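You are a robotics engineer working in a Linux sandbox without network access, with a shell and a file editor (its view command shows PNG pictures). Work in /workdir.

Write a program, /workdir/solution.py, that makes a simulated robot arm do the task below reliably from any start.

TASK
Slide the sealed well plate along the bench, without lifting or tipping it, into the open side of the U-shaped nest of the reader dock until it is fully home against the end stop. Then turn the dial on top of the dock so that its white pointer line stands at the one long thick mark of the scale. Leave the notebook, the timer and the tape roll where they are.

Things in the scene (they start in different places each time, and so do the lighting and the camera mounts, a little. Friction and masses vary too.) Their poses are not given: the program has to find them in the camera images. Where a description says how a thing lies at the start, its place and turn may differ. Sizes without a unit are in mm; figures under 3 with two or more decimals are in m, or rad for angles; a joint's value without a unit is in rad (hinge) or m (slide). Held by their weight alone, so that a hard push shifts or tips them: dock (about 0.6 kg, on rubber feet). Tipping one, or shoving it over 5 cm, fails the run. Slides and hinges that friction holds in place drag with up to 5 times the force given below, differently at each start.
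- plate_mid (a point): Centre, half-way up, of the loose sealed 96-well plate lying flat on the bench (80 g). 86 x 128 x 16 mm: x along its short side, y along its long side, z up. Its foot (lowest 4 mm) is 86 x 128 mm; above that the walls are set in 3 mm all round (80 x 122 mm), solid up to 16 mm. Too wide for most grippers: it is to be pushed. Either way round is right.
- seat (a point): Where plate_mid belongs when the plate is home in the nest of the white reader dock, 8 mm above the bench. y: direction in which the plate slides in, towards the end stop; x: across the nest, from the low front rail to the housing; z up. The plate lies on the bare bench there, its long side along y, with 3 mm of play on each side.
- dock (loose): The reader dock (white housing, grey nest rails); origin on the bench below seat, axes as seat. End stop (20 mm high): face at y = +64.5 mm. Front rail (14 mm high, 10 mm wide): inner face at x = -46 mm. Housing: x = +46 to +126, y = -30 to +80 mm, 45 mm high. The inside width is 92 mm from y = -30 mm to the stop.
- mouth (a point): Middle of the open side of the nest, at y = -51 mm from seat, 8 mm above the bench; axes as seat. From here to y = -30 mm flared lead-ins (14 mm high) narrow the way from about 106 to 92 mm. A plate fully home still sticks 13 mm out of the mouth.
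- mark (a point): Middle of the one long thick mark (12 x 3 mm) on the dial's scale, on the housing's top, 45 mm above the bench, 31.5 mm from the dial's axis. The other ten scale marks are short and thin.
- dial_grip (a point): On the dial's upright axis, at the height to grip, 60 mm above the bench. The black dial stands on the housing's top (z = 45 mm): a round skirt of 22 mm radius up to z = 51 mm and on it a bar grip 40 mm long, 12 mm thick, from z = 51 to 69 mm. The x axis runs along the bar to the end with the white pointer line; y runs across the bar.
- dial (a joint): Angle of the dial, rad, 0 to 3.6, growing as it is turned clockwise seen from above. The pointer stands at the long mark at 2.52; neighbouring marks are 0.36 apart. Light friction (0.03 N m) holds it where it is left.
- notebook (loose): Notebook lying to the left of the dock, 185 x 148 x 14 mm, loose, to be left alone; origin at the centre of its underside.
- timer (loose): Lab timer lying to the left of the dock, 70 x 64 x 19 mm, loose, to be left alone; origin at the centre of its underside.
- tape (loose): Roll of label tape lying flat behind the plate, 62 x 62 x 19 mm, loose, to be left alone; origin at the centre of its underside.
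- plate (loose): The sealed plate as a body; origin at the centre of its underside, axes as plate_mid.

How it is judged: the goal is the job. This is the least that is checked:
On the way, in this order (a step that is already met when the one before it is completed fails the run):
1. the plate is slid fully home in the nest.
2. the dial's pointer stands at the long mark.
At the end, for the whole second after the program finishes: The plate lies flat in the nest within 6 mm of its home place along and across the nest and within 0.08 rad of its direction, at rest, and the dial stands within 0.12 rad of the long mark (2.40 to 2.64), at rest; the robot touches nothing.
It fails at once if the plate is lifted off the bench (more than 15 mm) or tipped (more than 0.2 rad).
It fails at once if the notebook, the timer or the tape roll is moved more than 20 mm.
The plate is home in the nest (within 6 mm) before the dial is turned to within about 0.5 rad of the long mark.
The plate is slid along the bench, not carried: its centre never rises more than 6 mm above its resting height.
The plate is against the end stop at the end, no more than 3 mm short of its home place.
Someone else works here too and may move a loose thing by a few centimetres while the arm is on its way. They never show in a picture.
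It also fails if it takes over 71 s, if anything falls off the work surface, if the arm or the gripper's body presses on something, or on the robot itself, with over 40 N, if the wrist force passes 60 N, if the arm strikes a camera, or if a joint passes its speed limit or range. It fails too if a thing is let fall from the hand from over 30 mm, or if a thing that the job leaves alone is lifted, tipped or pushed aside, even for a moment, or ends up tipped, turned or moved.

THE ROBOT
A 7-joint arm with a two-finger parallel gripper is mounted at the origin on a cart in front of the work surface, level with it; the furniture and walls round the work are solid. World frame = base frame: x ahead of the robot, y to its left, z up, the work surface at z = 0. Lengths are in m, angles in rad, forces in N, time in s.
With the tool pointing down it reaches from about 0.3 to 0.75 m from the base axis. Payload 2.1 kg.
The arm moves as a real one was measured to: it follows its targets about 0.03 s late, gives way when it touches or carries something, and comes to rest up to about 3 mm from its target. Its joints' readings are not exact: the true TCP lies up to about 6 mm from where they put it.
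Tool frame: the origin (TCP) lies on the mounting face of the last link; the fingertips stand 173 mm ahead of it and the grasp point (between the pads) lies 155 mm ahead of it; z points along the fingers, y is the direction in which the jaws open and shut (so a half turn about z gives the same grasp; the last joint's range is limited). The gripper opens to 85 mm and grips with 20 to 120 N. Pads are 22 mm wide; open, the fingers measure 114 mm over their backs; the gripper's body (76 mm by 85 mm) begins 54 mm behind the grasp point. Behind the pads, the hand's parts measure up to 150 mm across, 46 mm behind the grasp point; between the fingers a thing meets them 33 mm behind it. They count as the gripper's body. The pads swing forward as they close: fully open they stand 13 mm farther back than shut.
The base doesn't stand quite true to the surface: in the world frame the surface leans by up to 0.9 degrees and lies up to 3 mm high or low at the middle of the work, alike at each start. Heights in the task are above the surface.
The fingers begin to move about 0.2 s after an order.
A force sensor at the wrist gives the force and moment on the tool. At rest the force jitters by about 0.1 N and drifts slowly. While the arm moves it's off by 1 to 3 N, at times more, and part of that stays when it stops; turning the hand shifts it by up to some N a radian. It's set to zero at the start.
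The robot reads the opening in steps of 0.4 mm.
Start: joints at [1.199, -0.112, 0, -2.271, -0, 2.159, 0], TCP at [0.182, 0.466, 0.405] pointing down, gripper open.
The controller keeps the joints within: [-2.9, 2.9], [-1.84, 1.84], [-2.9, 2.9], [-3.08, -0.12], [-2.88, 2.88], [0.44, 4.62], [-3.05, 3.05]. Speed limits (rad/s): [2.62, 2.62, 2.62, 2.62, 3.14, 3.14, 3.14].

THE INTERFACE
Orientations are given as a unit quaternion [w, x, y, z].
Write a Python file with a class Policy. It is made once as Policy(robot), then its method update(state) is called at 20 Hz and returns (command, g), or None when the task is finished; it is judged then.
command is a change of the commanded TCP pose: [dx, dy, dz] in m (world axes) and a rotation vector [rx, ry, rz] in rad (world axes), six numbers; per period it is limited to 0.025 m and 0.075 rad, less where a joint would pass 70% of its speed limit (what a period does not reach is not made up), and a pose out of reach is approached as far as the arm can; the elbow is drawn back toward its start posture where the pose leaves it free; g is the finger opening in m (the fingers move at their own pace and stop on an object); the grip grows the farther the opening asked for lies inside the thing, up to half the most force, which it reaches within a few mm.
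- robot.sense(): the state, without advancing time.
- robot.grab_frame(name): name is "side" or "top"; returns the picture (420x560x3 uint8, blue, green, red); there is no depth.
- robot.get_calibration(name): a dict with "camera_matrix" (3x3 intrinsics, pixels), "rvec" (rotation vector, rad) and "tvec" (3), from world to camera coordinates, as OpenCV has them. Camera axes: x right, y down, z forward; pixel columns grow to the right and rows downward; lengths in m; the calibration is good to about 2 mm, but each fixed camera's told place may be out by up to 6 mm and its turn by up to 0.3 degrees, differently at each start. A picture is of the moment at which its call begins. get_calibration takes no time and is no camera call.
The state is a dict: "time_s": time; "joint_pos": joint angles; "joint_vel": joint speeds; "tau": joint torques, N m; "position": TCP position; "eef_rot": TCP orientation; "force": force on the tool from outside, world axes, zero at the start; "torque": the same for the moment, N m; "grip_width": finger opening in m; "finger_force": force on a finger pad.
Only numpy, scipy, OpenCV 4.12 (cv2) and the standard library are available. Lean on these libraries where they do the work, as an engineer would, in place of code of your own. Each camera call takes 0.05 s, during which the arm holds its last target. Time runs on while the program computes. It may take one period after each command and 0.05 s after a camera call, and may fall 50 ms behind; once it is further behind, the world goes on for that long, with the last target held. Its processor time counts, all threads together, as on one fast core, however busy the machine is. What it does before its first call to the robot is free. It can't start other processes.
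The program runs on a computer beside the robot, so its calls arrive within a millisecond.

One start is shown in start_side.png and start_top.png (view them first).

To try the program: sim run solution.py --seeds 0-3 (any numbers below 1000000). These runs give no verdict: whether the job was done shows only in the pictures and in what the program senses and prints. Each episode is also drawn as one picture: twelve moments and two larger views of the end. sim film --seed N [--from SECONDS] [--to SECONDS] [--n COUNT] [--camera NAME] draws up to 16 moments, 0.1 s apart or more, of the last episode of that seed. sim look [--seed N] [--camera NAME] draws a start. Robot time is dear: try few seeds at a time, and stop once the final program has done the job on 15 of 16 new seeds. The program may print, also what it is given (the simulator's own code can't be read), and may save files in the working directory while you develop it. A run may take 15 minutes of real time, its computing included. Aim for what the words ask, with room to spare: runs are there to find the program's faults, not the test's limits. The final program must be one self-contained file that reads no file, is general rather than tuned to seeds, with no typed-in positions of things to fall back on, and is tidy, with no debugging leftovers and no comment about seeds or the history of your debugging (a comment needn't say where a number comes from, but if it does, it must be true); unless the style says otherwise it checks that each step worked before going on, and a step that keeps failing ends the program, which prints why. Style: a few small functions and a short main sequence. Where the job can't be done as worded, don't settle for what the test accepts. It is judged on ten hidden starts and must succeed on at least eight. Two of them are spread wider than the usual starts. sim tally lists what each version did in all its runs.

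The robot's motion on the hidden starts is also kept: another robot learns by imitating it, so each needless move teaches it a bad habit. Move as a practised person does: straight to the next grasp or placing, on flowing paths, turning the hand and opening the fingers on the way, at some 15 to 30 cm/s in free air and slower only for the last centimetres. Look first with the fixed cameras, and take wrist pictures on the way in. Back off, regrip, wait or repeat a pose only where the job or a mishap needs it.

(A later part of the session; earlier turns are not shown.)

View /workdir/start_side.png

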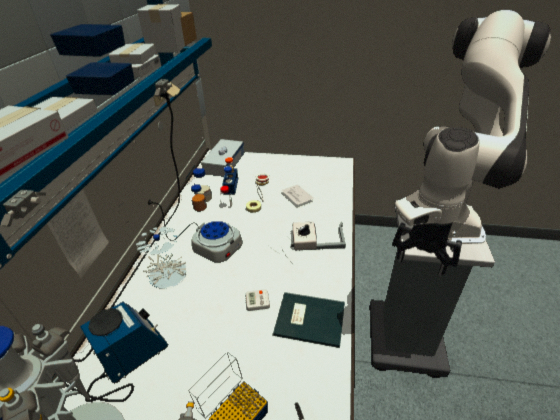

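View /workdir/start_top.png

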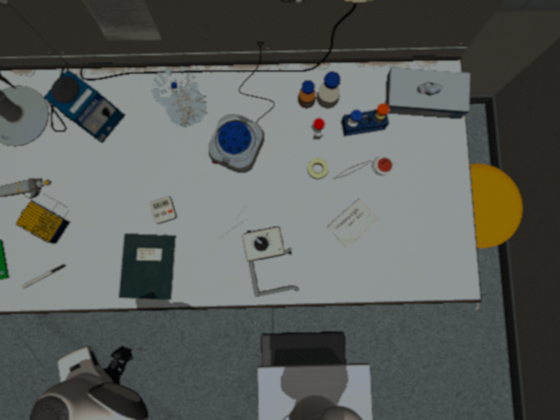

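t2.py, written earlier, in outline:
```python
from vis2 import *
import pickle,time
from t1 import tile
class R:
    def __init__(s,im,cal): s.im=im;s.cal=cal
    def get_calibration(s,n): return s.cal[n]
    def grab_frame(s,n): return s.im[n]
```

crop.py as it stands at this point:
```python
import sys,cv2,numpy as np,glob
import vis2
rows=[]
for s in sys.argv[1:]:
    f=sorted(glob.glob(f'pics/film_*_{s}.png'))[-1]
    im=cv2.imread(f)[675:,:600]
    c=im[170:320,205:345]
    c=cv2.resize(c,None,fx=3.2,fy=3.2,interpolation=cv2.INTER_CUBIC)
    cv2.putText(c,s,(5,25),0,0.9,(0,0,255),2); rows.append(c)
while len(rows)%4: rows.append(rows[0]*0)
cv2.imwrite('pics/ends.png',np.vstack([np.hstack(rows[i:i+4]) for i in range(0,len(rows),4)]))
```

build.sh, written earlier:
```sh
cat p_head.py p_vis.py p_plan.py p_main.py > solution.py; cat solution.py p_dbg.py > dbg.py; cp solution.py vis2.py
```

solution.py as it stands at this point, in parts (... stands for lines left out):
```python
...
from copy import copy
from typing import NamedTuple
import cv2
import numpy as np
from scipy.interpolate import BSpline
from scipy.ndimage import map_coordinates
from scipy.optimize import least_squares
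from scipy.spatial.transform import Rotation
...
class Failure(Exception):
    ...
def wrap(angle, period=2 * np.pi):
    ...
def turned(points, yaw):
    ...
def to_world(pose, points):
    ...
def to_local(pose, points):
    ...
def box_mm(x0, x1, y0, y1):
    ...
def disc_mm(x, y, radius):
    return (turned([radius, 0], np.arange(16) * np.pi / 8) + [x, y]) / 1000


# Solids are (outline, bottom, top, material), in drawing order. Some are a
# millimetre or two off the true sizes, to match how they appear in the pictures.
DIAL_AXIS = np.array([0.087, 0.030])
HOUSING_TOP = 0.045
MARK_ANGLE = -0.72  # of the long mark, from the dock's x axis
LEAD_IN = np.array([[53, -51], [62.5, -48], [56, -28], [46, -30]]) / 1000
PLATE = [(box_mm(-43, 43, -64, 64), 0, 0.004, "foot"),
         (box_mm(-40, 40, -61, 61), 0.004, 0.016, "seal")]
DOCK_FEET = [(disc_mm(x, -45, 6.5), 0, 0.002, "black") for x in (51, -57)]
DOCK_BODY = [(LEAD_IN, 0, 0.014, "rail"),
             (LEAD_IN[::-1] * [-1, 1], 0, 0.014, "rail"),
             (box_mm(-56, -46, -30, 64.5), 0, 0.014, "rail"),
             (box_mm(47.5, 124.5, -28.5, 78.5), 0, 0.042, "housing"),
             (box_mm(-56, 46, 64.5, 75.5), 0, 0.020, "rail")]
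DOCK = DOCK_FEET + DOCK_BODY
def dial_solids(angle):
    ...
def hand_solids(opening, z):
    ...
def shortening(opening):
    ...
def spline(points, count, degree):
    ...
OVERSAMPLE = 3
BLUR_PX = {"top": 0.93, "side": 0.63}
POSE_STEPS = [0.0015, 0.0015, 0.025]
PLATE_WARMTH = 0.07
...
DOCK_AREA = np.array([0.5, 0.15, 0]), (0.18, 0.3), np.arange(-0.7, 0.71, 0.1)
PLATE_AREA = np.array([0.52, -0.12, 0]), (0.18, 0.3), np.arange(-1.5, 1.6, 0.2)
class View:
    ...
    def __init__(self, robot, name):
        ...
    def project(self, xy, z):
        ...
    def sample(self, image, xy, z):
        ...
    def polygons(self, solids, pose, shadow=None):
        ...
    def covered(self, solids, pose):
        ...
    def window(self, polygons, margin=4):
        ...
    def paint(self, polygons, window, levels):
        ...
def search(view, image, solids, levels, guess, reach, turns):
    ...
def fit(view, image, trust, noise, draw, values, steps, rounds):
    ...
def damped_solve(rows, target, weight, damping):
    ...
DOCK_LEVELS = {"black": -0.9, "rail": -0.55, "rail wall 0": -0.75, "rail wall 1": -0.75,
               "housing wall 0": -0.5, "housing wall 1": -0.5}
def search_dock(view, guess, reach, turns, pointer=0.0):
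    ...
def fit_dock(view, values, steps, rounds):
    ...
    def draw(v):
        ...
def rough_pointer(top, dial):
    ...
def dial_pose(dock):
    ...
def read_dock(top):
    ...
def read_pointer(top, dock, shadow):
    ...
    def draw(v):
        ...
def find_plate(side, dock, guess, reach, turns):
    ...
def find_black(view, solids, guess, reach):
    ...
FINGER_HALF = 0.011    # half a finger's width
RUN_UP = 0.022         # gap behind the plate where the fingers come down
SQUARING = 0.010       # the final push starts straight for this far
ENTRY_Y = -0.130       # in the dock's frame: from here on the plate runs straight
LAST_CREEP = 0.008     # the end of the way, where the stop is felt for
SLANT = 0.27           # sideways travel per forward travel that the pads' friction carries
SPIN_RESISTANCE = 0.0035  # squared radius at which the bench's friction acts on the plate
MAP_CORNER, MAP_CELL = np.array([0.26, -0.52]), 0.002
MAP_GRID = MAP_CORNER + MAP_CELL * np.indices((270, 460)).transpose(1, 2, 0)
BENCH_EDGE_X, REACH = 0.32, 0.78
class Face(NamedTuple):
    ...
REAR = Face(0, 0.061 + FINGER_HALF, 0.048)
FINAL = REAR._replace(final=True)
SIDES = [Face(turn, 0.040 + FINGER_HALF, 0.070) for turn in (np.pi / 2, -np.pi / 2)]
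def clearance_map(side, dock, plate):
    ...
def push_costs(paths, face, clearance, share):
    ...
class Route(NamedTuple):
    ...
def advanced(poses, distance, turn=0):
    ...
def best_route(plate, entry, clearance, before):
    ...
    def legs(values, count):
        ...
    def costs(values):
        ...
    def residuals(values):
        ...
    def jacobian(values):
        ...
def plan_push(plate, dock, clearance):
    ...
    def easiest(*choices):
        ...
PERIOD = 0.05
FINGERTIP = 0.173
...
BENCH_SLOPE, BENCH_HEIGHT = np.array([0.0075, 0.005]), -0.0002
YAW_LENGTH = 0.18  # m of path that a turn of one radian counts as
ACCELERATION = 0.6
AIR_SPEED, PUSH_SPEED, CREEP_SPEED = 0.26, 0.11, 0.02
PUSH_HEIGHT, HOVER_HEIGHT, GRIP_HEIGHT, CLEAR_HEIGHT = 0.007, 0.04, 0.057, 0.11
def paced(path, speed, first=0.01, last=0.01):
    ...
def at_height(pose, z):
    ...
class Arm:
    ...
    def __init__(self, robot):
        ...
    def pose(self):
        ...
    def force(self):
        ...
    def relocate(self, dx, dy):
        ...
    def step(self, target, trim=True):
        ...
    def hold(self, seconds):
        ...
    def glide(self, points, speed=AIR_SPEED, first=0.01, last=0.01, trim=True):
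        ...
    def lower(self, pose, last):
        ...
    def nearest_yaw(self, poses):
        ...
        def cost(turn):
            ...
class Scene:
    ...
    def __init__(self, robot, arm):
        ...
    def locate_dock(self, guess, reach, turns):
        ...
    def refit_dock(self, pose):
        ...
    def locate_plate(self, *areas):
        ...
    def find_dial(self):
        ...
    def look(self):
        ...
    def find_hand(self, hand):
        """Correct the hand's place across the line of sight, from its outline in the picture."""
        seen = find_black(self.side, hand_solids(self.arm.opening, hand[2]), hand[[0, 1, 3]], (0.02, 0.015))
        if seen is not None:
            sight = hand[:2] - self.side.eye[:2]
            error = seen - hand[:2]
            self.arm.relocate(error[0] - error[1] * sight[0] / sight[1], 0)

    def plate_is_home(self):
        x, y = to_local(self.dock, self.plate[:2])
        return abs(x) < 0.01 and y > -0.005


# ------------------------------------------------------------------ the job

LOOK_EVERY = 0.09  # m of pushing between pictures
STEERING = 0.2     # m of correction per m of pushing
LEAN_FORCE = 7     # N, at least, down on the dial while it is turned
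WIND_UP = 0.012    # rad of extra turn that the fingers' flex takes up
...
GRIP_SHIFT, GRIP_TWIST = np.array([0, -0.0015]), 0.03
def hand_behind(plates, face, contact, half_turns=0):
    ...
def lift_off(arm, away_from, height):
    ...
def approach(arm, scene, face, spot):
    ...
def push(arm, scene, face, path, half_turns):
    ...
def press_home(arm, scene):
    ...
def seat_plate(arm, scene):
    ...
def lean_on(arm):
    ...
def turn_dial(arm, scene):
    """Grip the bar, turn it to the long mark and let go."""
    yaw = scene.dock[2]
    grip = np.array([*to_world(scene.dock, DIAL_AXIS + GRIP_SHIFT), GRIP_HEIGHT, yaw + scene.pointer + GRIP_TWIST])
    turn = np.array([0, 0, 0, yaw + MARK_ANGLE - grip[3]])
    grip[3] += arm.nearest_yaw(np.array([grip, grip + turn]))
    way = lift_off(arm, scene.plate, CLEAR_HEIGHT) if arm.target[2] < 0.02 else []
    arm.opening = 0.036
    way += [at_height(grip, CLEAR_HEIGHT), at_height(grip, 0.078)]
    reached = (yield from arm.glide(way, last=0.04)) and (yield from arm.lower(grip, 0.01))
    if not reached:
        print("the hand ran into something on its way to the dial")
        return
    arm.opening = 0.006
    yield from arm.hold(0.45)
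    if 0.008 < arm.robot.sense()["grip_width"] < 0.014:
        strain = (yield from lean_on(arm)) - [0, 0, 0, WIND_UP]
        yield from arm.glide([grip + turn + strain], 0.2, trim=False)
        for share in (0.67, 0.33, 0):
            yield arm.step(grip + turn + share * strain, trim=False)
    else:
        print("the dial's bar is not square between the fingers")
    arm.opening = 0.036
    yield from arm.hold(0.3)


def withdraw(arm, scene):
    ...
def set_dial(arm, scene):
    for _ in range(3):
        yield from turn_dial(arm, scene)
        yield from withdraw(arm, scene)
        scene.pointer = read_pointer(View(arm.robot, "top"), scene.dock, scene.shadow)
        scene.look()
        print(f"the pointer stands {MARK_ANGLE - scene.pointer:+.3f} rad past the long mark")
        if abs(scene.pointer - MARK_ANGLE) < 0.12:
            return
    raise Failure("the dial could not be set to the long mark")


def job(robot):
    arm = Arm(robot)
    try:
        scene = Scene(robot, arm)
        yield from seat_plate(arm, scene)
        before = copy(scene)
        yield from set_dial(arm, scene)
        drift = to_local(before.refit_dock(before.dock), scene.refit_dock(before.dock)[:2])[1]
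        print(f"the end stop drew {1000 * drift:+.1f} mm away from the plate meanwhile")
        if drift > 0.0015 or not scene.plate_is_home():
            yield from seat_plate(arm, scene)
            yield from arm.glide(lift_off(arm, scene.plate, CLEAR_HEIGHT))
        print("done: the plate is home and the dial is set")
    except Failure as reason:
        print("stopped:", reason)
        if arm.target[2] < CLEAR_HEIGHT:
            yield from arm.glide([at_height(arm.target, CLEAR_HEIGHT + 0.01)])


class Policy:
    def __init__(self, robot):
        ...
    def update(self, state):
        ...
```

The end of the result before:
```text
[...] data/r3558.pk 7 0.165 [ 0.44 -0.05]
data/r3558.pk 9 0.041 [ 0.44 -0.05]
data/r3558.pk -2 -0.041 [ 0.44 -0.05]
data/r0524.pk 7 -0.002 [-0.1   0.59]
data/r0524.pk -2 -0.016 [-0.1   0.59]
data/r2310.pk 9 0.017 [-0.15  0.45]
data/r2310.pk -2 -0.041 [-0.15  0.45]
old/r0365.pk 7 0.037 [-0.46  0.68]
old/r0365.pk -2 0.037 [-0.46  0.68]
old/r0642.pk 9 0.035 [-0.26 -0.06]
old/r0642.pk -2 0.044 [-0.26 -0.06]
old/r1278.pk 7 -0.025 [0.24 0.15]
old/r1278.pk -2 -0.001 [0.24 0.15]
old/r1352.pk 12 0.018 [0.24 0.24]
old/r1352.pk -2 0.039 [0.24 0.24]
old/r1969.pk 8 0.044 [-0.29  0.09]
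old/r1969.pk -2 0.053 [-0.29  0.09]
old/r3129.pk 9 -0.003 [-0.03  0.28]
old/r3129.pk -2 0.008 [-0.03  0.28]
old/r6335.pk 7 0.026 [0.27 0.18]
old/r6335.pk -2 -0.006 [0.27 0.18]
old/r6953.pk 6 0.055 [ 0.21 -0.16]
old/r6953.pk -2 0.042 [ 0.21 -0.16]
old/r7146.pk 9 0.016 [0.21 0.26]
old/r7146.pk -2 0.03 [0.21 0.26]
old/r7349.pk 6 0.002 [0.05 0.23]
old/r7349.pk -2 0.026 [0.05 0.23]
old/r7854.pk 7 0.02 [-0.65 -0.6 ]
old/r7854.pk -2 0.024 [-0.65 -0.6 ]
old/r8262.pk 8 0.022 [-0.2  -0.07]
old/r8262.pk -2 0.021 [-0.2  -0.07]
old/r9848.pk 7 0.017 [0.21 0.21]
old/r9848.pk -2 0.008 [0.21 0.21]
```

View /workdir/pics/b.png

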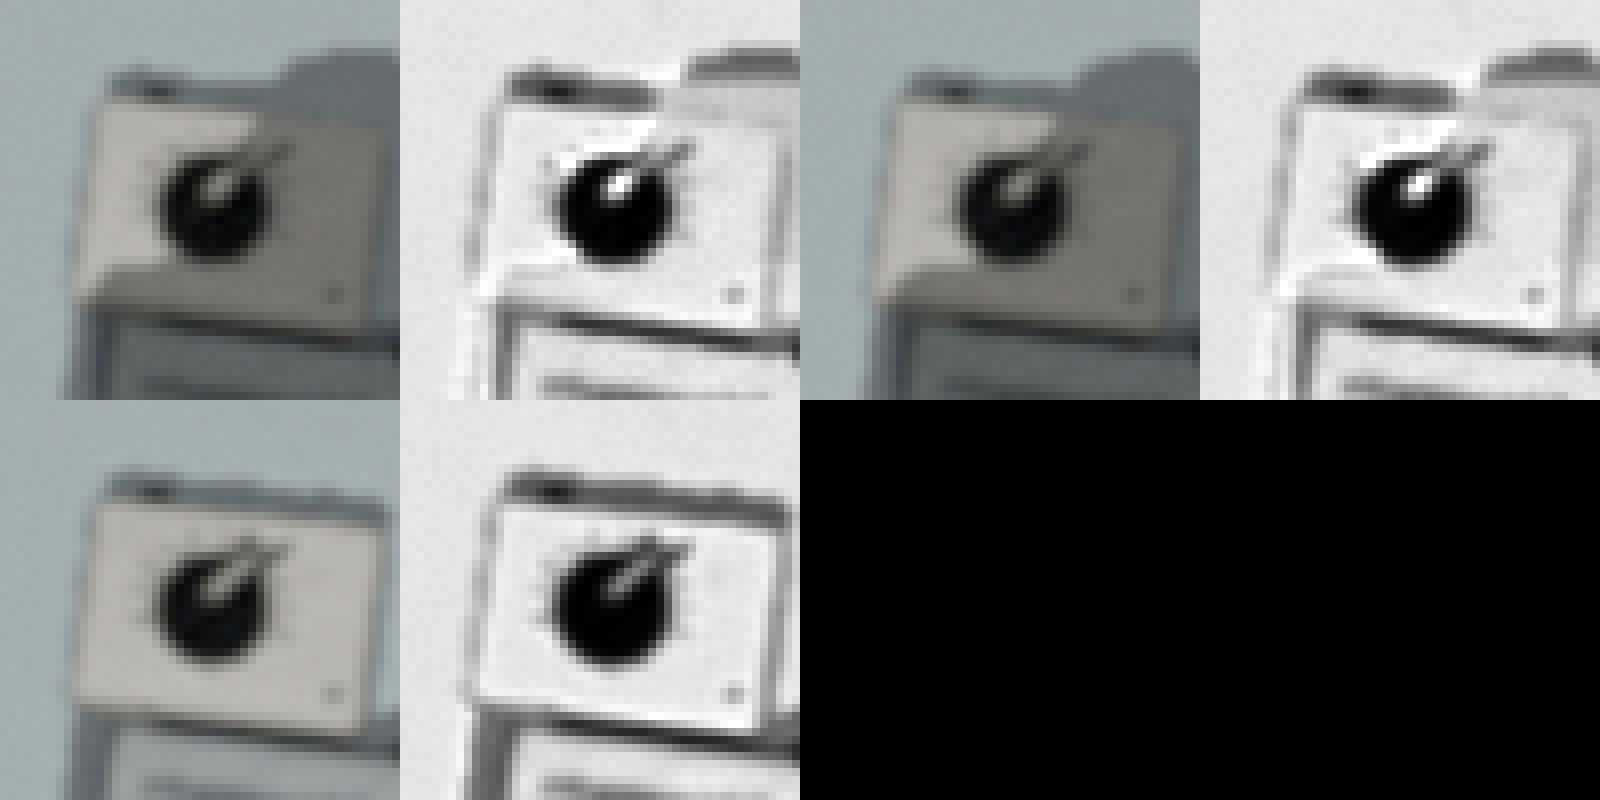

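```bash
cd /workdir && cat > a21.py <<'E'
from t2 import *
import glob
def rp(top,dock,shadow,mode):
    _, skirt, _, _ = dial_solids(0)
    axis = find_black(top, [skirt], dock, (0.03, 0.03)); pose=np.r_[axis,dock[2]]
    def draw(v): return top.polygons(dial_solids(v[2]), np.r_[v[:2], dock[2]], shadow)
    img=top.light
    if mode==1: img=np.minimum(img,1)
    if mode==2: img=np.sqrt(img)
    if mode==3: img=np.sqrt(np.minimum(img,1))
    if mode==4: img=np.minimum(img,.7)
    return fit(top,img,np.ones_like(img),.15,draw,np.r_[axis,rough_pointer(top,dial_pose(pose))],[.001,.001,.08],6)[0][2]
A=[]
for f in glob.glob('data/r*.pk')+sorted(glob.glob('old/r*.pk')):
    G=pickle.load(open(f,'rb')); F=G['frames']
    if 'end' not in G: continue
    vw=lambda k:View(R({F[k][0]:F[k][2]},G['cal']),F[k][0])
    ks=[i for i in range(1,G['end']) if F[i][0]=='top']
    if not ks: continue
    v=read_dock(vw(0)); 
    for k in ks:
        r=np.array([[rp(vw(j),v[:3],v[4:],m)-MARK_ANGLE for m in range(5)] for j in (k,-2)]); A.append(r[0]-r[1])
        print(f,k,r[0].round(3),r[1].round(3))
print(np.std(A,0))
E
python3 a21.py
cat > a22.py <<'E'
from t2 import *
import sys
G=pickle.load(open(sys.argv[1],'rb'))
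print(G['notes'][0][3],G['notes'][0][4])
for t,s,p,tg,o in G['steps']:
    if t=='turn_dial' and p[2]<.066: print('%.2f'%s['time_s'],np.round(s['force'],1),np.round(s['torque'],2),(p*1e3).round(1),((tg-p)*1e3).round(1),round(s['grip_width']*1e3,1))
E
python3 a22.py data/r2310.pk
```

```text
data/r3558.pk 7 [0.165 0.173 0.125 0.108 0.118] [-0.041 -0.04  -0.049 -0.035 -0.038]
data/r3558.pk 9 [0.041 0.107 0.123 0.179 0.071] [-0.041 -0.04  -0.049 -0.035 -0.038]
data/r0524.pk 7 [-0.002 -0.01  -0.007 -0.007  0.01 ] [-0.016 -0.029 -0.007 -0.01  -0.057]
data/r2310.pk 9 [ 0.017  0.005 -0.021 -0.021  0.005] [-0.041 -0.045 -0.059 -0.09  -0.027]
old/r0365.pk 7 [ 0.037  0.02   0.027 -0.013  0.019] [ 0.037 -0.007  0.027  0.015 -0.005]
old/r0642.pk 9 [0.035 0.035 0.064 0.025 0.076] [0.044 0.056 0.042 0.031 0.058]
old/r1278.pk 7 [-0.025 -0.018 -0.04  -0.037 -0.027] [-0.001 -0.007 -0.034 -0.032 -0.041]
old/r1352.pk 12 [0.018 0.018 0.026 0.04  0.011] [0.039 0.026 0.031 0.026 0.019]
old/r1969.pk 8 [0.044 0.042 0.038 0.035 0.045] [0.053 0.053 0.032 0.027 0.057]
old/r3129.pk 9 [-0.003 -0.01   0.002  0.012  0.037] [0.008 0.001 0.01  0.01  0.046]
old/r6335.pk 7 [ 0.026  0.026  0.005  0.004 -0.008] [-0.006 -0.    -0.001  0.011 -0.01 ]
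old/r6953.pk 6 [0.055 0.044 0.055 0.025 0.032] [0.042 0.065 0.027 0.037 0.046]
old/r7146.pk 9 [ 0.016  0.026 -0.023 -0.017 -0.01 ] [ 0.03   0.007 -0.02  -0.017 -0.006]
old/r7349.pk 6 [0.002 0.018 0.022 0.005 0.042] [0.026 0.019 0.011 0.01  0.007]
old/r7854.pk 7 [0.02  0.041 0.166 0.122 0.197] [ 0.024 -0.014  0.113  0.152  0.169]
old/r8262.pk 8 [0.022 0.03  0.044 0.001 0.025] [0.021 0.025 0.048 0.048 0.014]
old/r9848.pk 7 [0.017 0.013 0.019 0.03  0.016] [0.008 0.008 0.03  0.015 0.012]
[0.0546 0.0605 0.0555 0.0637 0.0443]
[0.4223 0.2128 0.0181] 0.10048335077511987
12.22 [-0.5 -1.2  0.6] [-0.31  0.06 -0.01] [ 425.7  141.3    5.  1588.8] [ 0.1  1.3 -0.3  0.1] 47.8
12.28 [-0.4 -0.7  0.5] [-0.21  0.09  0.  ] [ 425.7  141.3    5.  1588.6] [0.1 0.7 0.7 0.3] 47.8
12.32 [-0.2  0.3 -0.6] [-0.03  0.01  0.  ] [ 425.9  141.2    5.2 1587.5] [-0.1 -0.2  3.   1.3] 47.8
12.38 [-0.1  0.4 -1.9] [-0.03  0.04  0.01] [ 426.4  141.     6.6 1586.8] [-0.5 -0.9  5.6  2.1] 47.8
12.43 [-0.   0.7 -2.8] [-0.02  0.01 -0.02] [ 427.2  140.4   10.2 1587. ] [-1.3 -1.1  7.5  1.8] 47.8
12.47 [ 0.2 -0.1 -3.2] [-0.02 -0.02 -0.  ] [ 428.1  139.7   16.6 1587. ] [-2.2 -1.   8.2  1.9] 42.0
12.53 [ 0.2  1.  -1.6] [-0.02 -0.02 -0.01] [ 428.7  139.    25.3 1587.1] [-2.8 -0.9  7.9  1.8] 36.6
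12.57 [-1.6  0.6 -1.6] [-0.02 -0.03  0.  ] [ 428.9  138.3   35.9 1587.1] [-2.9 -0.5  7.3  1.7] 36.2
12.62 [ 0.7  0.2 -0.9] [-0.03 -0.01  0.01] [ 428.8  137.6   47.5 1587. ] [-2.8  0.1  6.4  1.9] 36.2
12.68 [-0.3 -0.3  1.3] [-0.04 -0.01 -0.  ] [ 428.5  137.    59.4 1586.6] [-2.4  0.7  3.9  1.4] 36.2
14.43 [-0.  -0.5 -0.1] [ 0.05 -0.02  0.  ] [508.2 242.7  62.9 154.7] [ 0.5  0.1 -2.7 -6.2] 36.2
14.47 [-0.4 -0.2 -0.3] [ 0.04 -0.01  0.  ] [508.2 242.8  59.1 154.2] [ 0.5  0.  -1.1 -5.7] 36.2
14.53 [-0.4 -0.6 -1.3] [ 0.05 -0.02  0.  ] [508.3 242.9  56.  153.9] [ 0.4 -0.   1.  -5.4] 36.2
14.57 [-0.5 -0.1 -1. ] [ 0.05 -0.02  0.  ] [508.6 242.9  54.4 153.7] [ 0.1 -0.   2.6 -5.1] 36.2
14.62 [-0.6  0.2 -0.2] [ 0.04 -0.   -0.01] [508.8 242.8  54.4 153.5] [-0.1  0.   2.6 -5. ] 36.2
14.68 [-0.6 -0.   0.1] [ 0.05 -0.03  0.01] [509.3 243.   55.3 153.4] [-0.6 -0.2  1.7 -4.9] 36.2
14.72 [-0.1 -0.5  0.6] [ 0.04 -0.04  0.01] [509.6 243.2  56.  153.5] [-0.9 -0.3  1.  -4.9] 36.2
14.78 [-0.3  0.   0.1] [ 0.04 -0.04  0.01] [509.7 243.3  56.4 153.6] [-1.  -0.4  0.6 -5.1] 30.0
14.82 [-0.5 -0.1 -0.2] [ 0.06 -0.01  0.01] [509.6 243.3  56.3 153.9] [-0.8 -0.4  0.7 -5.3] 22.6
14.88 [-0.1 -0.   0. ] [ 0.04 -0.01 -0.01] [509.5 243.2  56.3 153.8] [-0.8 -0.3  0.7 -5.2] 15.2
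14.93 [-0.8  0.3 -1.1] [ 0.18  0.06 -0.03] [509.5 243.3  56.6 153.6] [-0.8 -0.5  0.4 -5.1] 10.1
14.97 [ 0.5  0.5 -0.4] [ 0.22 -0.26 -0.04] [509.5 243.3  56.6 153.6] [-0.7 -0.5  0.4 -5.1] 10.1
15.03 [0.2 0.4 2.7] [ 0.24 -0.14 -0.02] [509.4 243.3  56.5 153.5] [-0.7 -0.4 -1.5 -5. ] 10.1
15.07 [-1.  -0.   6.7] [ 0.07  0.19 -0.03] [509.4 243.2  56.4 153.4] [-0.7 -0.4 -3.4 -4.9] 10.1
15.12 [-2.  -0.9 10.7] [-0.07  0.51 -0.02] [509.4 243.2  56.3 153.5] [-0.7 -0.4 -5.3 -5. ] 10.1
15.18 [-2.3 -0.4 10.3] [0.04 0.6  0.09] [509.4 243.2  56.3 150.8] [-0.7 -0.4 -5.3 -9. ] 10.1
15.22 [-2.4  0.  11.2] [0.08 0.63 0.1 ] [509.4 243.2  56.3 140.5] [ -0.7  -0.4  -5.3 -13.3] 10.1
15.28 [-2.6  0.1 11.3] [0.01 0.67 0.1 ] [509.4 243.2  56.2 120.5] [ -0.7  -0.3  -5.2 -15.8] 10.1
15.32 [-3.3  0.3 12. ] [-0.05  0.74  0.11] [509.4 243.1  56.2  92.6] [ -0.7  -0.3  -5.2 -18.4] 10.1
15.38 [-3.2 -0.9 12.7] [-0.12  0.82  0.11] [509.5 243.1  56.2  56.8] [ -0.7  -0.2  -5.2 -21.1] 10.1
15.43 [-3.1 -0.7 12. ] [-0.19  0.95  0.11] [509.5 243.   56.2  13. ] [ -0.8  -0.1  -5.2 -23.7] 10.1
15.47 [-3.8 -0.7 13.1] [-0.31  1.06  0.12] [509.6 242.9  56.2 -38.1] [ -0.8  -0.1  -5.2 -26.1] 10.1
15.53 [-5.1 -2.4 13.2] [-0.38  1.05  0.13] [509.5 242.9  56.2 -92.9] [ -0.8  -0.   -5.2 -25.9] 10.1
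15.57 [-3.6 -2.  12. ] [-0.43  0.99  0.13] [ 509.5  242.8   56.2 -147.5] [ -0.8   0.   -5.2 -26. ] 10.1
15.62 [-3.8 -2.3 11.8] [-0.49  0.99  0.12] [ 509.5  242.7   56.2 -202. ] [ -0.7   0.2  -5.2 -26. ] 10.1
15.68 [-2.9 -2.2 12.7] [-0.52  0.97  0.14] [ 509.5  242.7   56.2 -256.6] [ -0.7   0.2  -5.2 -26.1] 10.1
15.72 [-3.6 -1.9 13.2] [-0.53  0.96  0.14] [ 509.4  242.6   56.3 -311.3] [ -0.7   0.3  -5.3 -26. ] 10.1
15.78 [-3.5 -0.6 11.7] [-0.56  0.92  0.12] [ 509.4  242.5   56.2 -365.9] [ -0.6   0.4  -5.2 -26. ] 10.1
15.82 [-2.8 -0.5 11.3] [-0.57  0.9   0.13] [ 509.3  242.4   56.3 -420.5] [ -0.6   0.5  -5.3 -26.1] 10.1
15.88 [-3.1 -1.7 12. ] [-0.61  0.89  0.13] [ 509.3  242.3   56.3 -475.1] [ -0.6   0.5  -5.3 -26.1] 10.1
15.93 [-2.4 -1.1 12.3] [-0.66  0.9   0.12] [ 509.2  242.3   56.2 -529. ] [ -0.5   0.6  -5.2 -25.7] 10.1
15.97 [-2.5 -1.4 11.9] [-0.72  0.91  0.14] [ 509.2  242.2   56.2 -578.3] [ -0.4   0.7  -5.2 -22.8] 10.1
16.02 [-3.2 -1.8 12.3] [-0.77  0.92  0.14] [ 509.2  242.2   56.3 -619.4] [ -0.4   0.7  -5.3 -20.1] 10.1
16.07 [-3.1 -1.2 12.2] [-0.81  0.92  0.13] [ 509.1  242.2   56.3 -652.5] [ -0.4   0.7  -5.3 -17.6] 10.1
16.12 [-3.5 -2.4 11.5] [-0.83  0.92  0.13] [ 509.1  242.1   56.3 -677.8] [ -0.3   0.7  -5.3 -14.9] 10.1
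16.18 [-3.5 -2.1 11.3] [-0.83  0.93  0.13] [ 509.1  242.1   56.3 -695. ] [ -0.3   0.7  -5.3 -12.2] 10.1
16.23 [-3.3 -2.4 11.8] [-0.86  0.92  0.12] [ 509.   242.1   56.3 -704.6] [-0.3  0.7 -5.3 -9.4] 10.1
16.27 [-3.1 -2.1 11.1] [-0.88  0.91  0.13] [ 509.1  242.1   56.3 -706.2] [-0.4  0.7 -3.3 -3.8] 10.1
16.32 [-1.8 -1.7  6.3] [-0.72  0.5   0.03] [ 509.1  242.2   56.4 -704.2] [-0.3  0.7 -1.4 -1.7] 10.1
16.38 [-1.  -0.7  2.4] [-0.49  0.28 -0.05] [ 509.1  242.1   56.5 -701. ] [-0.3  0.7  0.5 -0.9] 10.1
16.43 [-0.8 -1.3  2. ] [-0.6   0.15 -0.07] [ 509.1  242.2   56.5 -699.6] [-0.3  0.7  0.5 -2.3] 10.1
16.48 [-0.8 -1.5  2.5] [-0.58  0.21 -0.08] [ 509.   242.2   56.5 -698.9] [-0.3  0.7  0.5 -3. ] 10.1
16.52 [-1.  -1.2  2.5] [-0.54  0.25 -0.09] [ 509.1  242.1   56.5 -698.8] [-0.3  0.7  0.5 -3.2] 10.1
16.57 [-1.  -0.9  2.4] [-0.53  0.25 -0.08] [ 509.1  242.1   56.5 -698.5] [-0.3  0.7  0.5 -3.4] 10.1
16.62 [-0.6 -0.7 -0.6] [ 0.06 -0.02 -0.  ] [ 509.   242.3   56.5 -698.1] [-0.3  0.5  0.5 -3.8] 15.9
```

```bash
cd /workdir && cat > a23.py <<'E'
from t2 import *
import glob
for f in glob.glob('data/r*.pk')+sorted(glob.glob('old/r*.pk')):
    G=pickle.load(open(f,'rb')); F=G['frames']
    if 'end' not in G: continue
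    vw=lambda k:View(R({F[k][0]:F[k][2]},G['cal']),F[k][0])
    ks=[i for i in range(1,G['end']) if F[i][0]=='top']
    if not ks: continue
    k=ks[0]
    v=read_dock(vw(0)); d=G['notes'][-1][3]
    sf=lambda j,a,n=5:fit_dock(vw(j),np.r_[d,a,v[4:]],POSE_STEPS,n)[0][:3]
    tf=lambda j,a,n=5:fit_dock(vw(j),np.r_[v[:3],a,v[4:]],POSE_STEPS,n)[0][:3]
    df=lambda a,b:'%5.1f %4.0f |'%(to_local(a,b[:2])[1]*1e3,(b[2]-a[2])*1e3)
    s0,sp,sc,se=sf(1,v[3]),sf(k-1,v[3]),sf(k+1,MARK_ANGLE),sf(-1,MARK_ANGLE)
    t0,tc,te=tf(0,v[3]),tf(k,MARK_ANGLE),tf(-2,MARK_ANGLE)
    tq=[abs(s[1]['torque'][2]) for s in G['steps'] if s[0]=='turn_dial' and s[1]['grip_width']<.011]
    print(f[-7:],'side start-press',df(s0,sp),'press-check',df(sp,sc),'start-check',df(s0,sc),'start-epi',df(s0,se),'TOP start-check',df(t0,tc),'start-epi',df(t0,te),'tq %.2f'%np.median(tq))
E
python3 a23.py
```

```text
3558.pk side start-press  -0.1   -2 | press-check  -0.3  -16 | start-check  -0.4  -18 | start-epi  -0.7   -5 | TOP start-check  -0.8  -18 | start-epi  -0.5   -7 | tq 0.13
0524.pk side start-press  -0.9   16 | press-check  -0.0  -13 | start-check  -0.9    3 | start-epi  -0.9    4 | TOP start-check  -0.6    9 | start-epi  -0.4    5 | tq 0.16
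2310.pk side start-press  -1.4   18 | press-check   1.8  -28 | start-check   0.4   -9 | start-epi   2.1  -16 | TOP start-check  -0.0   -5 | start-epi   2.5  -22 | tq 0.12
0365.pk side start-press   1.0   30 | press-check  -1.3  -26 | start-check  -0.3    4 | start-epi  -0.6   27 | TOP start-check   0.3    4 | start-epi   0.5    4 | tq 0.10
0642.pk side start-press  -0.1    2 | press-check   0.3  -12 | start-check   0.2  -10 | start-epi  -0.2   -7 | TOP start-check  -1.7   15 | start-epi   0.5   -9 | tq 0.06
1278.pk side start-press   1.4   -9 | press-check  -0.1   -6 | start-check   1.3  -15 | start-epi   1.1  -12 | TOP start-check   1.8  -12 | start-epi   1.4   -9 | tq 0.11
1352.pk side start-press  -0.5    6 | press-check   0.8   -4 | start-check   0.3    1 | start-epi   0.2    1 | TOP start-check   0.7    0 | start-epi   0.8   -0 | tq 0.07
1969.pk side start-press   1.6    0 | press-check  -0.2   -9 | start-check   1.4   -8 | start-epi   1.4   -9 | TOP start-check   1.9  -19 | start-epi   1.8  -19 | tq 0.06
3129.pk side start-press   0.0    2 | press-check  -0.2  -12 | start-check  -0.2  -10 | start-epi   0.0  -16 | TOP start-check   0.3  -16 | start-epi   0.4  -18 | tq 0.14
6335.pk side start-press   1.2   -4 | press-check  -0.3   -2 | start-check   0.9   -5 | start-epi   0.8   -5 | TOP start-check   1.6  -11 | start-epi   1.1   -6 | tq 0.06
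6953.pk side start-press   0.4   -0 | press-check   0.9   -6 | start-check   1.3   -6 | start-epi   1.2   -7 | TOP start-check   2.2  -18 | start-epi   2.0  -16 | tq 0.13
7146.pk side start-press   1.4   -5 | press-check  -0.0   -5 | start-check   1.4  -10 | start-epi   1.7  -16 | TOP start-check   1.8  -15 | start-epi   2.3  -23 | tq 0.04
7349.pk side start-press   2.3   -0 | press-check   0.6  -13 | start-check   2.9  -13 | start-epi   2.9  -15 | TOP start-check   3.3  -13 | start-epi   3.5  -14 | tq 0.16
7854.pk side start-press  -0.0    4 | press-check   0.0   -3 | start-check  -0.0    1 | start-epi  -0.1    0 | TOP start-check   0.3   -0 | start-epi   0.7   -3 | tq 0.13
8262.pk side start-press   1.1    0 | press-check   0.6   -8 | start-check   1.7   -8 | start-epi   1.8   -9 | TOP start-check   2.7  -18 | start-epi   2.4  -14 | tq 0.15
9848.pk side start-press   0.9  -11 | press-check  -0.5    4 | start-check   0.3   -7 | start-epi   0.9  -17 | TOP start-check   1.7  -18 | start-epi   1.9  -20 | tq 0.13
```

```bash
cd /workdir && python3 - <<'E'
def sub(f,a,b):
    s=open(f).read(); assert s.count(a)==1,(f,a,s.count(a)); open(f,'w').write(s.replace(a,b))
sub('p_main.py','''    def plate_is_home(self):
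''','''    def stop_drift(self, pressed):
        """How far the end stop has drawn away since pressed, the scene as the plate was pressed home."""
        then, now = (to_local(pressed.dock, s.refit_dock(pressed.dock)[:2])[1] for s in (pressed, self))
        return now - max(then, 0)  # pressing can only have nudged the dock onwards

    def plate_is_home(self):
''')
sub('p_main.py','''        before = copy(scene)
        yield from set_dial(arm, scene)
        drift = to_local(before.refit_dock(before.dock), scene.refit_dock(before.dock)[:2])[1]
''','''        pressed = copy(scene)
        yield from set_dial(arm, scene)
        drift = scene.stop_drift(pressed)
''')
sub('p_main.py','''    """Grip the bar, turn it to the long mark and let go."""''','''    """Grip the bar, turn it to the long mark and let go. Returns whether it was held all the way."""''')
sub('p_main.py','''on its way to the dial")
        return
''','''on its way to the dial")
        return False
''')
sub('p_main.py','''    if 0.008 < arm.robot.sense()["grip_width"] < 0.014:
        strain = (yield from lean_on(arm)) - [0, 0, 0, WIND_UP]
        yield from arm.glide([grip + turn + strain], 0.2, trim=False)
        for share in (0.67, 0.33, 0):
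            yield arm.step(grip + turn + share * strain, trim=False)
    else:
        print("the dial's bar is not square between the fingers")
    arm.opening = 0.036
    yield from arm.hold(0.3)
''','''    held = 0.008 < arm.robot.sense()["grip_width"] < 0.014
    if held:
        strain = (yield from lean_on(arm)) - [0, 0, 0, WIND_UP]
        held = yield from arm.glide([grip + turn + strain], 0.2, trim=False)
        for _ in range(3):
            yield arm.step(arm.target - strain / 3, trim=False)
    if not held:
        print("the dial's bar was not square between the fingers")
    arm.opening = 0.036
    yield from arm.hold(0.3)
    return held
''')
sub('p_main.py','''        yield from turn_dial(arm, scene)
''','''        held = yield from turn_dial(arm, scene)
''')
sub('p_main.py','''        if abs(scene.pointer - MARK_ANGLE) < 0.12:
''','''        # The hand's own turn is the finer measure; the picture confirms which mark was reached.
        if held and abs(scene.pointer - MARK_ANGLE) < MARK_SPACING / 2:
''')
sub('p_main.py','print(f"the pointer stands {','print(f"the pointer is seen {')
sub('p_head.py','''MARK_ANGLE = -0.72  # of the long mark, from the dock's x axis
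''','''MARK_ANGLE = -0.72  # of the long mark, from the dock's x axis
MARK_SPACING = 0.36
''')
E
sh build.sh; sim run solution.py --seeds 208-211
```

```text
seed 208: ran (18.42 s, 0.22 s of it while the program computed)
  peaks (forces smoothed over 0.04 s; joint_speed as a share of its limit): {'wrist_N': 12.3, 'joint_speed': 0.45}
  printed:
    the pointer is seen -0.022 rad past the long mark
    the end stop drew -0.9 mm away from the plate meanwhile
    done: the plate is home and the dial is set
seed 209: ran (19.16 s, 0.21 s of it while the program computed)
  peaks (forces smoothed over 0.04 s; joint_speed as a share of its limit): {'wrist_N': 11.32, 'joint_speed': 0.48}
  printed:
    the pointer is seen -0.039 rad past the long mark
    the end stop drew -0.5 mm away from the plate meanwhile
    done: the plate is home and the dial is set
seed 210: ran (17.95 s, 0.2 s of it while the program computed)
  peaks (forces smoothed over 0.04 s; joint_speed as a share of its limit): {'wrist_N': 12.19, 'joint_speed': 0.46}; upsets: ['plate was moved 23 mm at 2.8 s']
  printed:
    things lie otherwise than planned: planning again
    the pointer is seen +0.034 rad past the long mark
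    the end stop drew -1.7 mm away from the plate meanwhile
    done: the plate is home and the dial is set
seed 211: ran (16.54 s, 0.14 s of it while the program computed)
  peaks (forces smoothed over 0.04 s; joint_speed as a share of its limit): {'wrist_N': 11.1, 'joint_speed': 0.41}; upsets: ['plate was moved 22 mm at 3.1 s']
  printed:
    things lie otherwise than planned: planning again
    the pointer is seen +0.039 rad past the long mark
    the end stop drew -0.7 mm away from the plate meanwhile
    done: the plate is home and the dial is set
seed 208 drawn, picture: /workdir/pics/film_60_208.png
seed 209 drawn, picture: /workdir/pics/film_60_209.png
seed 210 drawn, picture: /workdir/pics/film_60_210.png
seed 211 drawn, picture: /workdir/pics/film_60_211.png
4 run
```

```bash
cd /workdir && sim run solution.py --seeds 212-215; python3 crop.py 208 209 210 211 212 213 214 215
```

View /workdir/pics/ends.png

```text
seed 212: ran (19.31 s, 0.21 s of it while the program computed)
  peaks (forces smoothed over 0.04 s; joint_speed as a share of its limit): {'wrist_N': 11.98, 'joint_speed': 0.45}
  printed:
    the pointer is seen +0.056 rad past the long mark
    the end stop drew -0.6 mm away from the plate meanwhile
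    done: the plate is home and the dial is set
seed 213: ran (17.42 s, 0.38 s of it while the program computed)
  peaks (forces smoothed over 0.04 s; joint_speed as a share of its limit): {'wrist_N': 11.27, 'joint_speed': 0.47}
  printed:
    the pointer is seen -0.013 rad past the long mark
    the end stop drew +0.9 mm away from the plate meanwhile
    done: the plate is home and the dial is set
seed 214: ran (21.02 s, 0.23 s of it while the program computed)
  peaks (forces smoothed over 0.04 s; joint_speed as a share of its limit): {'wrist_N': 19.5, 'joint_speed': 0.45}; upsets: ['plate was moved 24 mm at 3.2 s']
  printed:
    things lie otherwise than planned: planning again
    the fingers came down on something
    the pointer is seen -0.028 rad past the long mark
    the end stop drew +0.4 mm away from the plate meanwhile
    done: the plate is home and the dial is set
seed 215: ran (19.59 s, 0.29 s of it while the program computed)
  peaks (forces smoothed over 0.04 s; joint_speed as a share of its limit): {'wrist_N': 11.17, 'joint_speed': 0.46}; upsets: ['plate was moved 25 mm at 2.7 s']
  printed:
    things lie otherwise than planned: planning again
    the pointer is seen +0.014 rad past the long mark
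    the end stop drew -0.4 mm away from the plate meanwhile
    done: the plate is home and the dial is set
seed 212 drawn, picture: /workdir/pics/film_64_212.png
seed 213 drawn, picture: /workdir/pics/film_64_213.png
seed 214 drawn, picture: /workdir/pics/film_64_214.png
seed 215 drawn, picture: /workdir/pics/film_64_215.png
4 run
```

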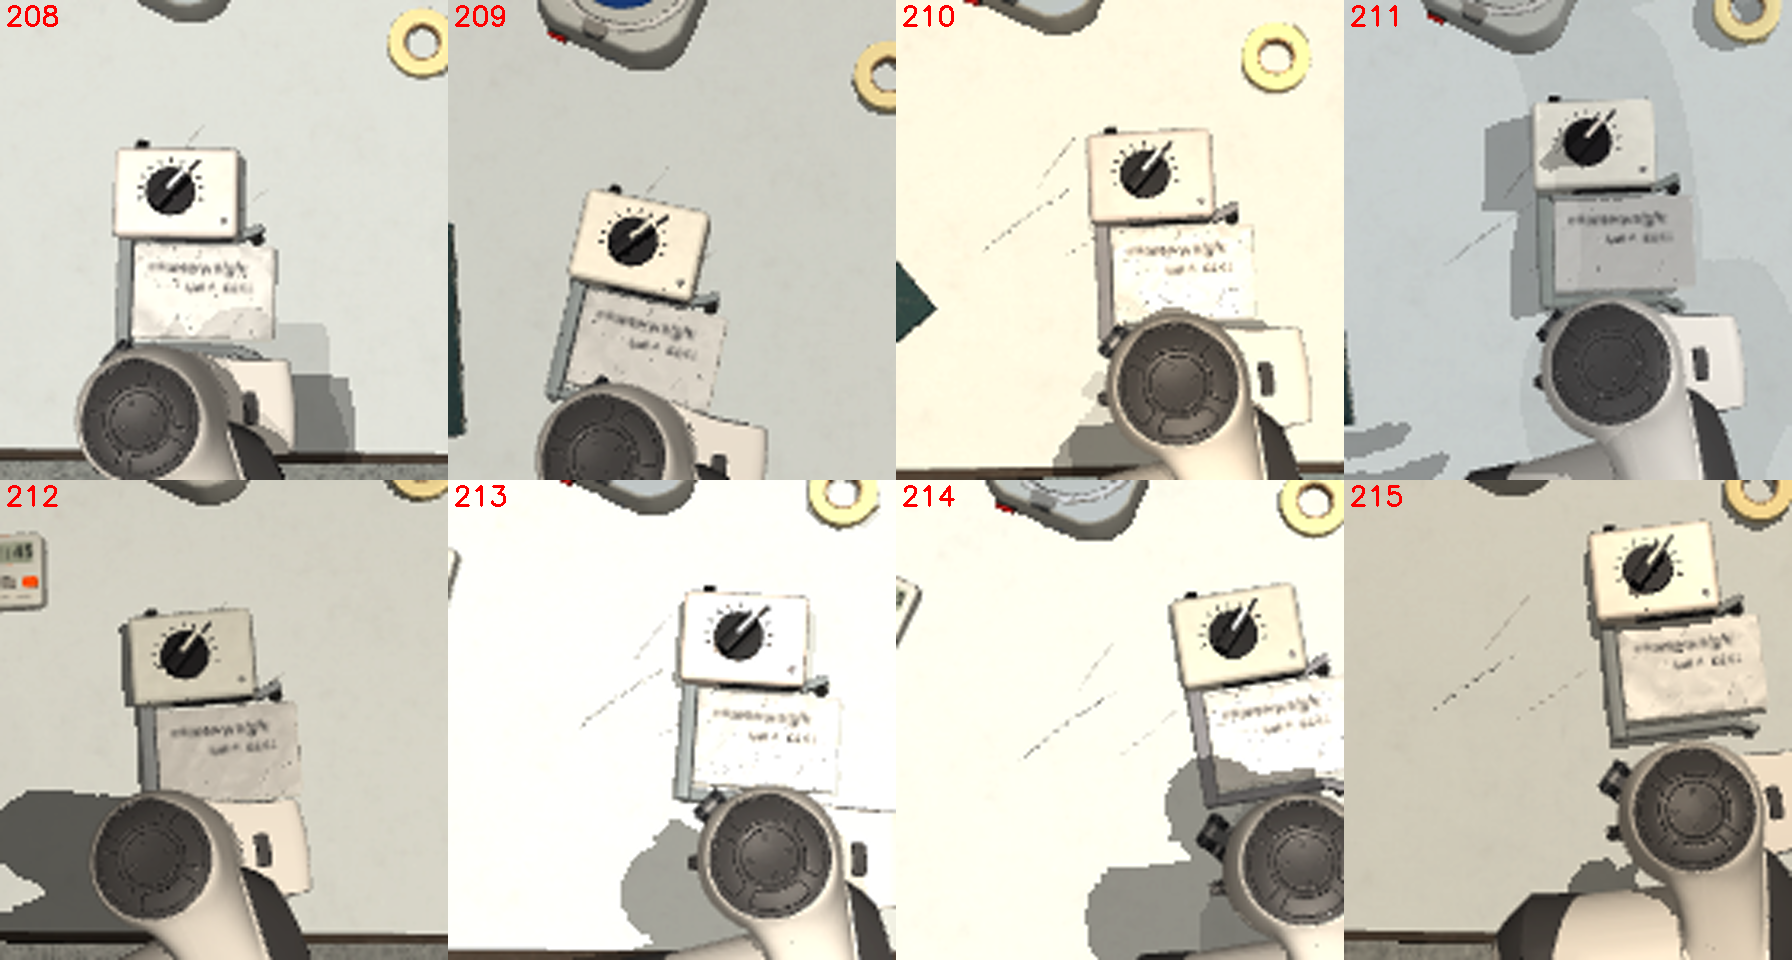

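```bash
cd /workdir && sim film --seed 214 --from 3 --to 10.5 --n 16 --camera side; sim film --seed 214 --from 0 --to 10.5 --n 16 --camera top
```

View /workdir/pics/film_64_214.png

```text
picture: /workdir/pics/part_0_214.png
picture: /workdir/pics/part_1_214.png
```

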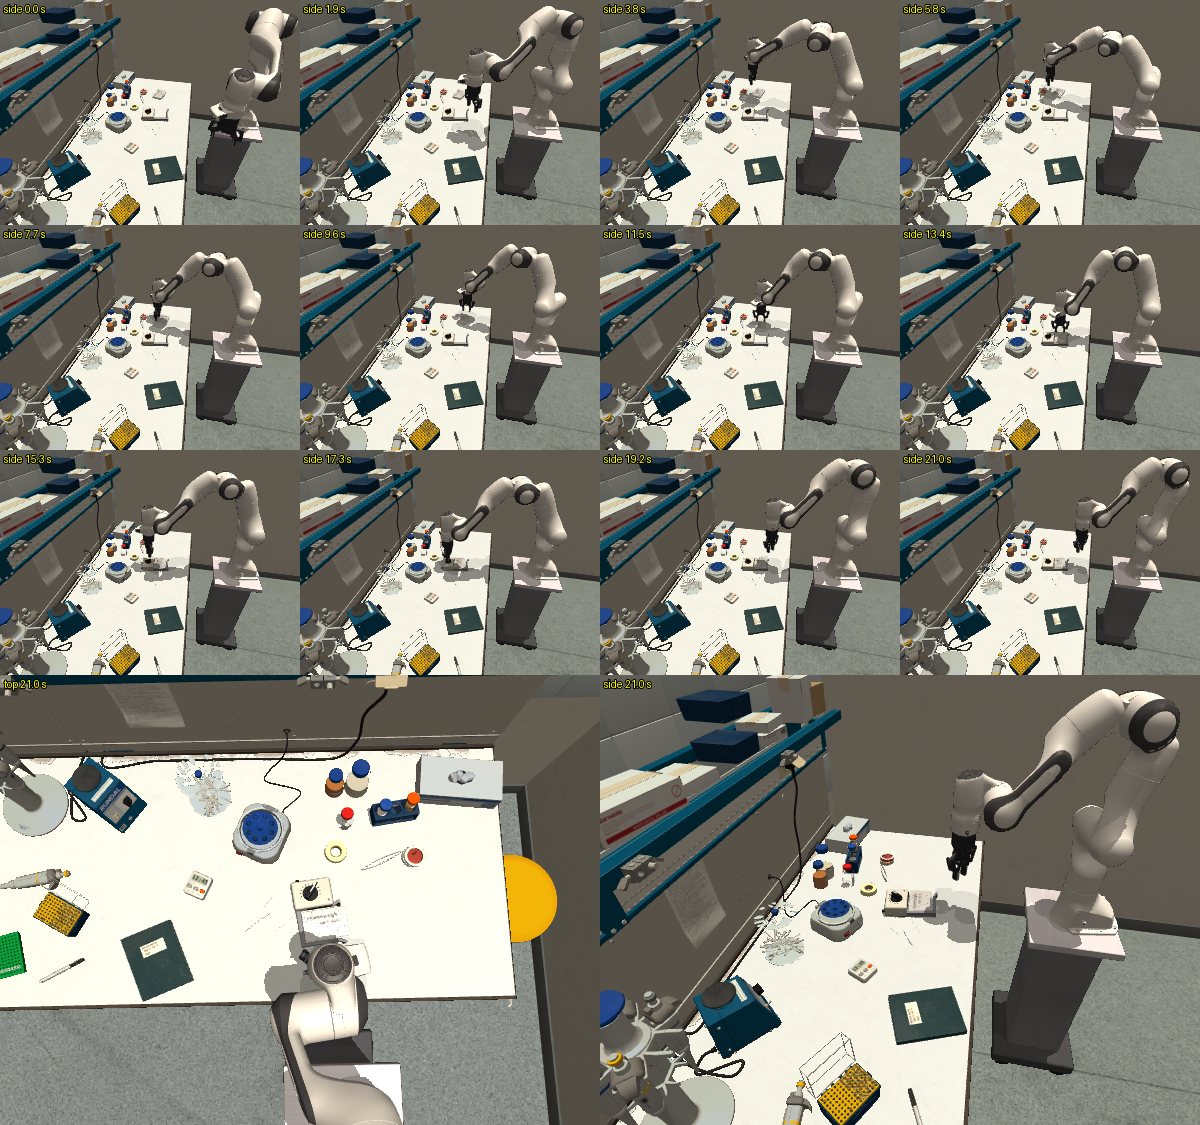

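View /workdir/pics/part_0_214.png

View /workdir/pics/part_1_214.png

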